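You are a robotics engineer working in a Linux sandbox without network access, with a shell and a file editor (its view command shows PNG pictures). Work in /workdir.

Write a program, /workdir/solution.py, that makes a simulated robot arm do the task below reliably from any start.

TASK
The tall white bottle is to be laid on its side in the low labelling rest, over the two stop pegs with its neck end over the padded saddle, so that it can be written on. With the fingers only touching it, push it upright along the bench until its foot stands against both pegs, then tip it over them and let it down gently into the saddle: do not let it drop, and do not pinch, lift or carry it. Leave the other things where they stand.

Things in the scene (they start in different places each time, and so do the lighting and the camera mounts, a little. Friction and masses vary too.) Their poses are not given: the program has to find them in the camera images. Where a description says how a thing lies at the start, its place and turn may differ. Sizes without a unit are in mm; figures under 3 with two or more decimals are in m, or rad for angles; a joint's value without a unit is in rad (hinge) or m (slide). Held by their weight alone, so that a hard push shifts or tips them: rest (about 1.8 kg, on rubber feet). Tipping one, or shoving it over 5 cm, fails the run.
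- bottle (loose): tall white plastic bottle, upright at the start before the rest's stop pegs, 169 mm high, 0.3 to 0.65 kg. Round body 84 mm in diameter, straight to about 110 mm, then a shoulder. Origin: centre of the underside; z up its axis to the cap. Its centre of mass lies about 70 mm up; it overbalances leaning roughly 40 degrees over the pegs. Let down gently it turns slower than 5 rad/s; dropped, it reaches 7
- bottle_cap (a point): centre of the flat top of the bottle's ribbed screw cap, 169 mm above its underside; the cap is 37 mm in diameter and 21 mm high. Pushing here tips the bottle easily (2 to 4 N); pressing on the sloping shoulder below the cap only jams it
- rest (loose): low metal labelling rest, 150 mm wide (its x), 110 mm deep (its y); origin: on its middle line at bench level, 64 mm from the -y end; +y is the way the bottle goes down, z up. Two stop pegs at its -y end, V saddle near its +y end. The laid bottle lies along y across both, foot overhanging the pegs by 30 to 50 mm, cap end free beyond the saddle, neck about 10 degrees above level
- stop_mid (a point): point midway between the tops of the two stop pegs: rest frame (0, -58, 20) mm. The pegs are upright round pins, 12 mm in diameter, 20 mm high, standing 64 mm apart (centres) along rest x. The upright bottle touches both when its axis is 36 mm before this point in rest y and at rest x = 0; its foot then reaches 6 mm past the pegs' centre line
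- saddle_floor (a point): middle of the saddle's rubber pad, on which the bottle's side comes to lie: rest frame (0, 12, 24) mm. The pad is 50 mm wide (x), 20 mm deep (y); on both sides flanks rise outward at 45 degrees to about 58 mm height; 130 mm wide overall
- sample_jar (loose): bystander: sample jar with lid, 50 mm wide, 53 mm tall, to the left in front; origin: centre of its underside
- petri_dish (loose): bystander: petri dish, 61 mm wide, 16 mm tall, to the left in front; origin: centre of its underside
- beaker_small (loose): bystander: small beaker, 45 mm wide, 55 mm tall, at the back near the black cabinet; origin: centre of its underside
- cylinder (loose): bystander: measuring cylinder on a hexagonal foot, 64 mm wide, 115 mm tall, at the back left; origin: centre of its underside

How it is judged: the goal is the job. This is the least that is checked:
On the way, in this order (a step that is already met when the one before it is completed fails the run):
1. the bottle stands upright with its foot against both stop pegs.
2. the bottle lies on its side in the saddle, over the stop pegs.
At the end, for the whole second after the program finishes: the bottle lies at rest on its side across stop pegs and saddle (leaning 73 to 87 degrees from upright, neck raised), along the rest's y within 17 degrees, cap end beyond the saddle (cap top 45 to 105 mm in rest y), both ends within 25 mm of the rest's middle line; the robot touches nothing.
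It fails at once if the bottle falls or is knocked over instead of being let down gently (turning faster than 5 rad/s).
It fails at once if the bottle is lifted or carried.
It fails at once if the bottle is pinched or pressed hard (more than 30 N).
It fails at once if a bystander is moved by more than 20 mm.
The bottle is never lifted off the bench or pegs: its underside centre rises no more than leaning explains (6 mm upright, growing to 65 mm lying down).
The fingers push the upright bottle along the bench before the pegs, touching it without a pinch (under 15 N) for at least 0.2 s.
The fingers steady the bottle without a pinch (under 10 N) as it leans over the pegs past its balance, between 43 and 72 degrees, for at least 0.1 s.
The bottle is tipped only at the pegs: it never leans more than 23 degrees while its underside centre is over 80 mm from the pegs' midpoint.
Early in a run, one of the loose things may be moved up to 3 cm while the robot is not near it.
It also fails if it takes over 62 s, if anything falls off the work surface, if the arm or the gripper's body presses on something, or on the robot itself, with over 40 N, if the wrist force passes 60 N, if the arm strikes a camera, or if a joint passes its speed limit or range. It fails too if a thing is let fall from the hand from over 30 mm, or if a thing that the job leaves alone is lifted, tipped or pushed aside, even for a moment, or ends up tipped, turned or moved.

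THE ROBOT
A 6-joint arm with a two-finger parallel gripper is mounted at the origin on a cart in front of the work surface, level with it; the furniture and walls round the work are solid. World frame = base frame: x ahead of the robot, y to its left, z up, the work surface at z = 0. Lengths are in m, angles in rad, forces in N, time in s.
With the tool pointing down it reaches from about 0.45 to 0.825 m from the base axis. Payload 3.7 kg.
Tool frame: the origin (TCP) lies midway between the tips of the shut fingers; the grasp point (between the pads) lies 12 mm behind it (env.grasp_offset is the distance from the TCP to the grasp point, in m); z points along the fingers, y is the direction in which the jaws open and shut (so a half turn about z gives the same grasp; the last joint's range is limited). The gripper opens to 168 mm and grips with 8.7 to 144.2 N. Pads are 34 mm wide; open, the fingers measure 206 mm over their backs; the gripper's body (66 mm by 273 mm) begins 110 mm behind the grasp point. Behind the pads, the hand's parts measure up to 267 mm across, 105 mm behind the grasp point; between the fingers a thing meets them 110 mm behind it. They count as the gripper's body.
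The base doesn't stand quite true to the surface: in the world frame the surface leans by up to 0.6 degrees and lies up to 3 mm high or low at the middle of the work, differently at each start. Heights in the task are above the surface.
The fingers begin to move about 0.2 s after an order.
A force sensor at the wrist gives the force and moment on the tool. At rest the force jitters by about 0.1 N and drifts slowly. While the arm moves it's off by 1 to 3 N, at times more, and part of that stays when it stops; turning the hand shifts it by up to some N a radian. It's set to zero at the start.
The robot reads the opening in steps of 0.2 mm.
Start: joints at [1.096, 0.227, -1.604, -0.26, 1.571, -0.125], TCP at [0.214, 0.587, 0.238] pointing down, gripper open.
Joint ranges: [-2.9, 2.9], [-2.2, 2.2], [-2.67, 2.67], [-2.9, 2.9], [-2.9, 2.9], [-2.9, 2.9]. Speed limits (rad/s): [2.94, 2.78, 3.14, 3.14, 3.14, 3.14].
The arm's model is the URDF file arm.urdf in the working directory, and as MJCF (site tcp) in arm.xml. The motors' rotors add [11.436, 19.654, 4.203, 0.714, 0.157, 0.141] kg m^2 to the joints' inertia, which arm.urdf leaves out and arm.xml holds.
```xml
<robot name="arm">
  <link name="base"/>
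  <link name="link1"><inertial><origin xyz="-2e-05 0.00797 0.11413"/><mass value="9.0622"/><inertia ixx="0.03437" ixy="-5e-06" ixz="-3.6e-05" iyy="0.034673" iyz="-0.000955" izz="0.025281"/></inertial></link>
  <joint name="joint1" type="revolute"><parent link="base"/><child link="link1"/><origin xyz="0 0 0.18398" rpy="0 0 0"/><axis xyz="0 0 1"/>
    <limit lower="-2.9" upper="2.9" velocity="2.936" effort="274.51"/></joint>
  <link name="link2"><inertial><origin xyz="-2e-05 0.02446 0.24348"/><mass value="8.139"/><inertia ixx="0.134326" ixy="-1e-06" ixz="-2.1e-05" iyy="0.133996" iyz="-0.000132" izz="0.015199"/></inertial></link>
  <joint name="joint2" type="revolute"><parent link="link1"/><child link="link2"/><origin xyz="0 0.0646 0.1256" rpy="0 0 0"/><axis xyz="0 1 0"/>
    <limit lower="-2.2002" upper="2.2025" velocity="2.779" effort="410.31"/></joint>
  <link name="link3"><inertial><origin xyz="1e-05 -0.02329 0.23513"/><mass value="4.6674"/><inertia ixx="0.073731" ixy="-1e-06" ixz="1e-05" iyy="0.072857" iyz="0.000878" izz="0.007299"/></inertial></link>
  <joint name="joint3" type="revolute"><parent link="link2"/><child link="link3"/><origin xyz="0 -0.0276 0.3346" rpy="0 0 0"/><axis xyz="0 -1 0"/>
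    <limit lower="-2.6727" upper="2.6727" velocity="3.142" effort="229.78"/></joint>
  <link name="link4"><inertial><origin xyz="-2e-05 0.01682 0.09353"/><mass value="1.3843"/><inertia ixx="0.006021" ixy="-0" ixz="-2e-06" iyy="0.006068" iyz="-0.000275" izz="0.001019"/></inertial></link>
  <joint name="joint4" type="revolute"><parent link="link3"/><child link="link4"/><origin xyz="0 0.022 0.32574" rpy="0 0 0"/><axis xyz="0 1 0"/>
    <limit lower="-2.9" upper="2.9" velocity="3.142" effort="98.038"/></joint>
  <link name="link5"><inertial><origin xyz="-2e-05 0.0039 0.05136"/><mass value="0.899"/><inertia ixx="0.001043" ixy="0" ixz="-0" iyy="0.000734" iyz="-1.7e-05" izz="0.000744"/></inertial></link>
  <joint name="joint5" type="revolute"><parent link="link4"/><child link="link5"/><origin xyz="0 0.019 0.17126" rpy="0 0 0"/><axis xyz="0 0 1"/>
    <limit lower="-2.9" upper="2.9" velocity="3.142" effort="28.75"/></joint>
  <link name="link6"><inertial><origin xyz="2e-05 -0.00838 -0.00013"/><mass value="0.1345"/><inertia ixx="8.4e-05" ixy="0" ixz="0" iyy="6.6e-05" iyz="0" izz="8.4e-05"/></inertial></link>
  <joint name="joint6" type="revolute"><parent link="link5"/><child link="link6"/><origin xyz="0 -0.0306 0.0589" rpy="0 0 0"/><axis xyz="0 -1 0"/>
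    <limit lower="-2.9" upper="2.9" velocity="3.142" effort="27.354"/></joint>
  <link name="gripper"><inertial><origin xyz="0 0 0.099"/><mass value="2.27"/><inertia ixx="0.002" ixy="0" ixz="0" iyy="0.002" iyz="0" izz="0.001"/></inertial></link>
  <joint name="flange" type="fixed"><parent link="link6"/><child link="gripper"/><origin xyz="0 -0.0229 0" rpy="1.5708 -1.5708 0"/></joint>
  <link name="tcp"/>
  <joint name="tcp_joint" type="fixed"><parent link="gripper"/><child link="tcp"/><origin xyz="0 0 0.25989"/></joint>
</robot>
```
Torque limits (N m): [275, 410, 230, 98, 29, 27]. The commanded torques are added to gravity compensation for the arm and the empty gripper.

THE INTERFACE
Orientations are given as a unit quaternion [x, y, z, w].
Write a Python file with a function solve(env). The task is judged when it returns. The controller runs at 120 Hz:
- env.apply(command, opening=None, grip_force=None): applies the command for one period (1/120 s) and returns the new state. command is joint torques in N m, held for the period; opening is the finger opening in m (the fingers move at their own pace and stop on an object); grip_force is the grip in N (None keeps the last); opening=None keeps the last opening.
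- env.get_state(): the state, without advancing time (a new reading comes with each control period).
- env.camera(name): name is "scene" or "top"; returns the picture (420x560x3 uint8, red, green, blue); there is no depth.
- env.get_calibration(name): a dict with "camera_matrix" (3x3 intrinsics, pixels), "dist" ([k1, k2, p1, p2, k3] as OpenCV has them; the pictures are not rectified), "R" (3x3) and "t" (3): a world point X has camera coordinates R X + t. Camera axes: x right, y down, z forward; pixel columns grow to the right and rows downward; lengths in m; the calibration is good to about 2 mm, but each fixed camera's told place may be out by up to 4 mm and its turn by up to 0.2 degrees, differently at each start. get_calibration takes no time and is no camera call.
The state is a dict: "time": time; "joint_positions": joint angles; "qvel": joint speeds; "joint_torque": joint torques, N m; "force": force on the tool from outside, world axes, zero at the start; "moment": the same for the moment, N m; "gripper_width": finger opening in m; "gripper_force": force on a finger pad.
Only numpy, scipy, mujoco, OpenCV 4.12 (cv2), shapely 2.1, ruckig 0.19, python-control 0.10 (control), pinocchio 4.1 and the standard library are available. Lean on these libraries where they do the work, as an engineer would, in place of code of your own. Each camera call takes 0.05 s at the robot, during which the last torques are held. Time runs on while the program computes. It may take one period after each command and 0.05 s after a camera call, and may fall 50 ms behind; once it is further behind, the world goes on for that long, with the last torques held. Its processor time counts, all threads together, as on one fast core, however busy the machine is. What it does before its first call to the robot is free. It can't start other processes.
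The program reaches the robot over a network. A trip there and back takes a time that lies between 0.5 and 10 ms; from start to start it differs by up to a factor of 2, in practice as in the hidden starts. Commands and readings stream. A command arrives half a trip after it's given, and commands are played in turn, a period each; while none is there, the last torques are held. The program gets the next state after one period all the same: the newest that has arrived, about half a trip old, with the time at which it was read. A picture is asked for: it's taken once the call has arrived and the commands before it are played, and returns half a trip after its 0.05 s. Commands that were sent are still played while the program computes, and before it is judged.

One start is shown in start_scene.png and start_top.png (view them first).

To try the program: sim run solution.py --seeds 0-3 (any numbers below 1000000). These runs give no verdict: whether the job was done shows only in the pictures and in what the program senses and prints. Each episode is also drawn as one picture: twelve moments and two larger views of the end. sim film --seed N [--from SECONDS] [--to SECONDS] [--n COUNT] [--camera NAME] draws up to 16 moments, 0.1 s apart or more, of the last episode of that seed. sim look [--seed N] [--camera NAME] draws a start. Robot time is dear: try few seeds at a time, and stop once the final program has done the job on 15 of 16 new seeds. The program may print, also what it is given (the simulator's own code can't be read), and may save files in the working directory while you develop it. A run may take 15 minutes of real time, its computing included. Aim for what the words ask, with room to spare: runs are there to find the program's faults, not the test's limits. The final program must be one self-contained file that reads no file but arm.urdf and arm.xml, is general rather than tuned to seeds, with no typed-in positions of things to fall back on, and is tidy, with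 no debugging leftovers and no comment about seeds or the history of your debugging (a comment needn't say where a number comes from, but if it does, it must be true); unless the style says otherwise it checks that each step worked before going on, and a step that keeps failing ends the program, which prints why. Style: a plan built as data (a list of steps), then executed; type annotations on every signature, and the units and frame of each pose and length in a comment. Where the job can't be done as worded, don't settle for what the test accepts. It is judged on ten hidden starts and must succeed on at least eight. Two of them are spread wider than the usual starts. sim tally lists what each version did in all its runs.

View /workdir/start_scene.png

View /workdir/start_top.png

```bash
cd /workdir; ls -la; cat arm.xml; sim --help; nproc
```

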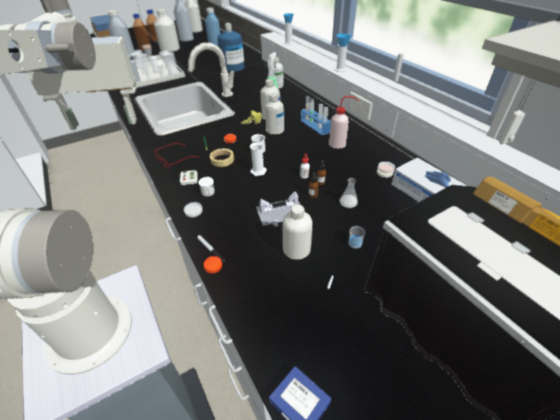

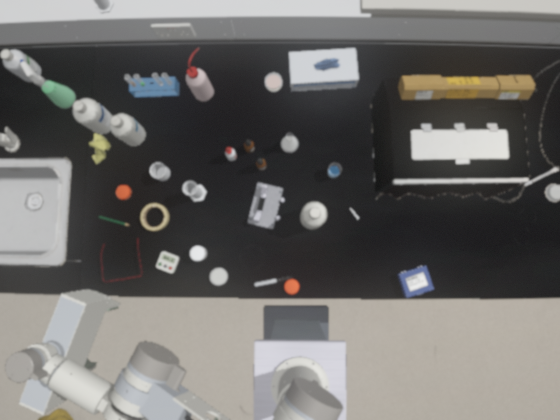

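```text
total 608
drwxr-xr-x  3 agent agent   4096 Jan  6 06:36 .
drwxr-xr-x 23 root  root    4096 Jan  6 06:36 ..
-rw-r--r--  1 agent agent   3055 Jan  1  1970 arm.urdf
-rw-r--r--  1 agent agent   2089 Jan  1  1970 arm.xml
drwxr-xr-x  2 agent agent   4096 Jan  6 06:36 pics
-rw-r--r--  1 agent agent 337180 Jan  1  1970 start_scene.png
-rw-r--r--  1 agent agent 260752 Jan  1  1970 start_top.png
<mujoco model="arm">
  <compiler angle="radian" eulerseq="XYZ"/>
  <worldbody>
    <body name="link1" pos="0 0 0.18398" euler="0 0 0">
      <joint name="joint1" axis="0 0 1" range="-2.9 2.9" armature="11.4"/>
      <inertial pos="-2e-05 0.00797 0.11413" mass="9.0622" fullinertia="0.03437 0.034673 0.025281 -5e-06 -3.6e-05 -0.000955"/>
      <body name="link2" pos="0 0.0646 0.1256" euler="0 0 0">
        <joint name="joint2" axis="0 1 0" range="-2.2002 2.2025" armature="19.7"/>
        <inertial pos="-2e-05 0.02446 0.24348" mass="8.139" fullinertia="0.134326 0.133996 0.015199 -1e-06 -2.1e-05 -0.000132"/>
        <body name="link3" pos="0 -0.0276 0.3346" euler="0 0 0">
          <joint name="joint3" axis="0 -1 0" range="-2.6727 2.6727" armature="4.2"/>
          <inertial pos="1e-05 -0.02329 0.23513" mass="4.6674" fullinertia="0.073731 0.072857 0.007299 -1e-06 1e-05 0.000878"/>
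          <body name="link4" pos="0 0.022 0.32574" euler="0 0 0">
            <joint name="joint4" axis="0 1 0" range="-2.9 2.9" armature="0.714"/>
            <inertial pos="-2e-05 0.01682 0.09353" mass="1.3843" fullinertia="0.006021 0.006068 0.001019 -0 -2e-06 -0.000275"/>
            <body name="link5" pos="0 0.019 0.17126" euler="0 0 0">
              <joint name="joint5" axis="0 0 1" range="-2.9 2.9" armature="0.157"/>
              <inertial pos="-2e-05 0.0039 0.05136" mass="0.899" fullinertia="0.001043 0.000734 0.000744 0 -0 -1.7e-05"/>
              <body name="link6" pos="0 -0.0306 0.0589" euler="0 0 0">
                <joint name="joint6" axis="0 -1 0" range="-2.9 2.9" armature="0.141"/>
                <inertial pos="2e-05 -0.00838 -0.00013" mass="0.1345" fullinertia="8.4e-05 6.6e-05 8.4e-05 0 0 0"/>
                <body name="gripper" pos="0 -0.0229 0" euler="1.5708 -1.5708 0">
                  <inertial pos="0 0 0.099" mass="2.27" diaginertia="0.002 0.002 0.001"/>
                  <site name="tcp" pos="0 0 0.25989"/>
                </body>
              </body>
            </body>
          </body>
        </body>
      </body>
    </body>
  </worldbody>
</mujoco>usage: sim [-h] {run,look,film,tally} ...

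positional arguments:
  {run,look,film,tally}

options:
  -h, --help            show this help message and exit
4
```

```bash
cd /workdir; for c in run look film tally; do sim $c --help; done; cat arm.urdf | head -5; ls pics; which python python3; python3 -c "import mujoco,cv2,scipy,matplotlib; print(mujoco.__version__)"; python3 -c "import mujoco; print(mujoco.__version__)"
python3 -c "
import cv2
a=cv2.imread('start_scene.png');b=cv2.imread('start_top.png')
print(a.shape)
A=cv2.resize(a[170:280,230:340],None,fx=7,fy=7,interpolation=cv2.INTER_CUBIC)
B=cv2.resize(b[150:260,230:340],None,fx=7,fy=7,interpolation=cv2.INTER_CUBIC)
import numpy as np
cv2.imwrite('/tmp/z.png',np.hstack([A,B]))"
```

View /tmp/z.png

```text
usage: sim run [-h] [--seeds SEEDS] [--film] program

positional arguments:
  program

options:
  -h, --help     show this help message and exit
  --seeds SEEDS
  --film
usage: sim look [-h] [--seed SEED] [--camera CAMERA]

options:
  -h, --help       show this help message and exit
  --seed SEED
  --camera CAMERA
usage: sim film [-h] [--seed SEED] [--from START] [--to STOP] [--n N]
                [--camera CAMERA]

options:
  -h, --help       show this help message and exit
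  --seed SEED
  --from START
  --to STOP
  --n N
  --camera CAMERA
usage: sim tally [-h] [program]

positional arguments:
  program

options:
  -h, --help  show this help message and exit
<robot name="arm">
  <link name="base"/>
  <link name="link1"><inertial><origin xyz="-2e-05 0.00797 0.11413"/><mass value="9.0622"/><inertia ixx="0.03437" ixy="-5e-06" ixz="-3.6e-05" iyy="0.034673" iyz="-0.000955" izz="0.025281"/></inertial></link>
  <joint name="joint1" type="revolute"><parent link="base"/><child link="link1"/><origin xyz="0 0 0.18398" rpy="0 0 0"/><axis xyz="0 0 1"/>
    <limit lower="-2.9" upper="2.9" velocity="2.936" effort="274.51"/></joint>
/bin/python
/bin/python3
3.10.0
3.10.0
(420, 560, 3)
```

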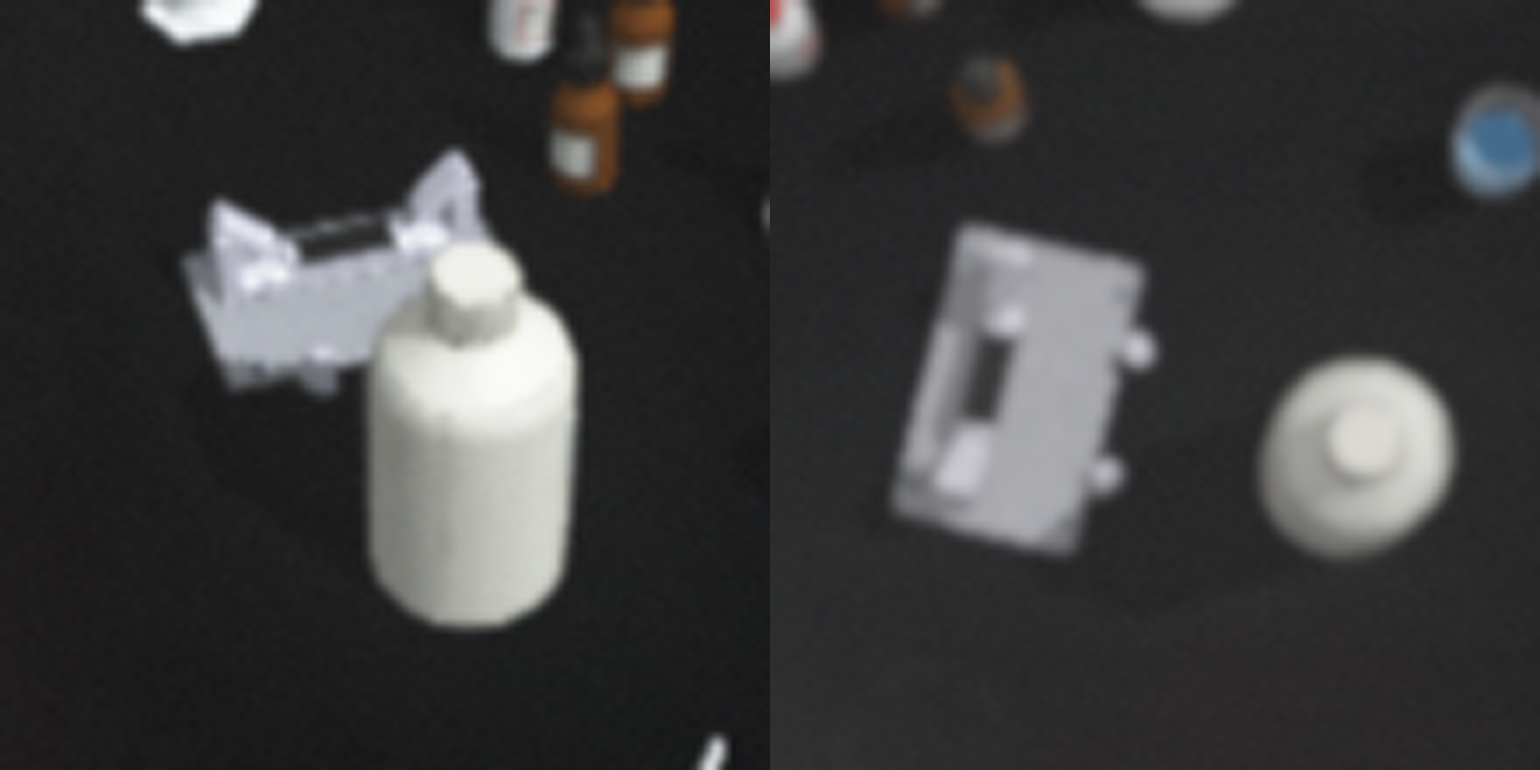

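```bash
cd /workdir; sim look --seed 1; sim look --seed 2 --camera top; ls pics
mkdir -p dev data; cat > dev/grab.py <<'E'
import numpy as np, pickle, time, os
def solve(env):
    d={}
    for n in ("scene","top"):
        d[n]=[env.camera(n) for _ in range(3)]
        d[n+"_cal"]=env.get_calibration(n)
    d['state']=env.get_state()
    print(d['state'], d['scene_cal'], d['top_cal'], env.grasp_offset)
    k=len([f for f in os.listdir('data') if f.startswith('g')])
    pickle.dump(d,open(f'data/g{k}.pkl','wb'))
E
sim run dev/grab.py --seeds 0; ls data pics
```

```text
picture: /workdir/pics/look_1.png
picture: /workdir/pics/look_2.png
look_1.png
look_2.png
seed 0: ran (1.62 s)
  peaks (forces smoothed over 0.04 s; joint_speed as a share of its limit): {'wrist_N': 0.03, 'joint_speed': 0.0}
  printed:
    {'time': 0.3167, 'joint_positions': array([ 1.0958999 ,  0.22723098, -1.60494983, -0.25951675,  1.57080393,
           -0.12509652]), 'qvel': array([ 5.36555012e-04, -4.15150249e-04, -7.28743931e-04,  5.12853967e-04,
           -1.11758776e-04, -5.15468407e-05]), 'joint_torque': array([-7.20923780e-02, -4.50250763e+01,  3.34940061e+01, -8.64222797e+00,
           -1.04241044e-02, -3.33232765e-04]), 'force': array([-0.053248  , -0.14002374,  0.01296547]), 'moment': array([ 0.00523928,  0.00581849, -0.00264964]), 'gripper_force': 0.0, 'gripper_width': 0.16808} {'camera_matrix': array([[333.93062582,   0.        , 283.45872122],
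           [  0.        , 333.93062582, 203.41463883],
           [  0.        ,   0.        ,   1.        ]]), 'dist': array([-0.0089115,  0.       ,  0.       ,  0.       ,  0.       ]), 'R': array([[ 0.8839307 , -0.46687875, -0.02628207],
           [-0.33315022, -0.58931288, -0.73601716],
           [ 0.32814241,  0.65934404, -0.67645251]]), 't': array([-0.47500002,  0.29592659,  0.85033876])} {'camera_matrix': array([[400.81111414,   0.        , 283.66867804],
           [  0.        , 400.81111414, 209.886316  ],
           [  0.        ,   0.        ,   1.        ]]), 'dist': array([-0.05860626,  0.        ,  0.        ,  0.        ,  0.        ]), 'R': array([[ 0.00408582, -0.99998524, -0.00358229],
           [-0.99466875, -0.00369492, -0.10305541],
           [ 0.10304065,  0.00398426, -0.99466917]]), 't': array([0.06022007, 0.59469088, 1.37688082])} 0.0115
1 run
data:
g0.pkl

pics:
look_1.png
look_2.png
```

View /workdir/pics/look_1.png

View /workdir/pics/look_2.png

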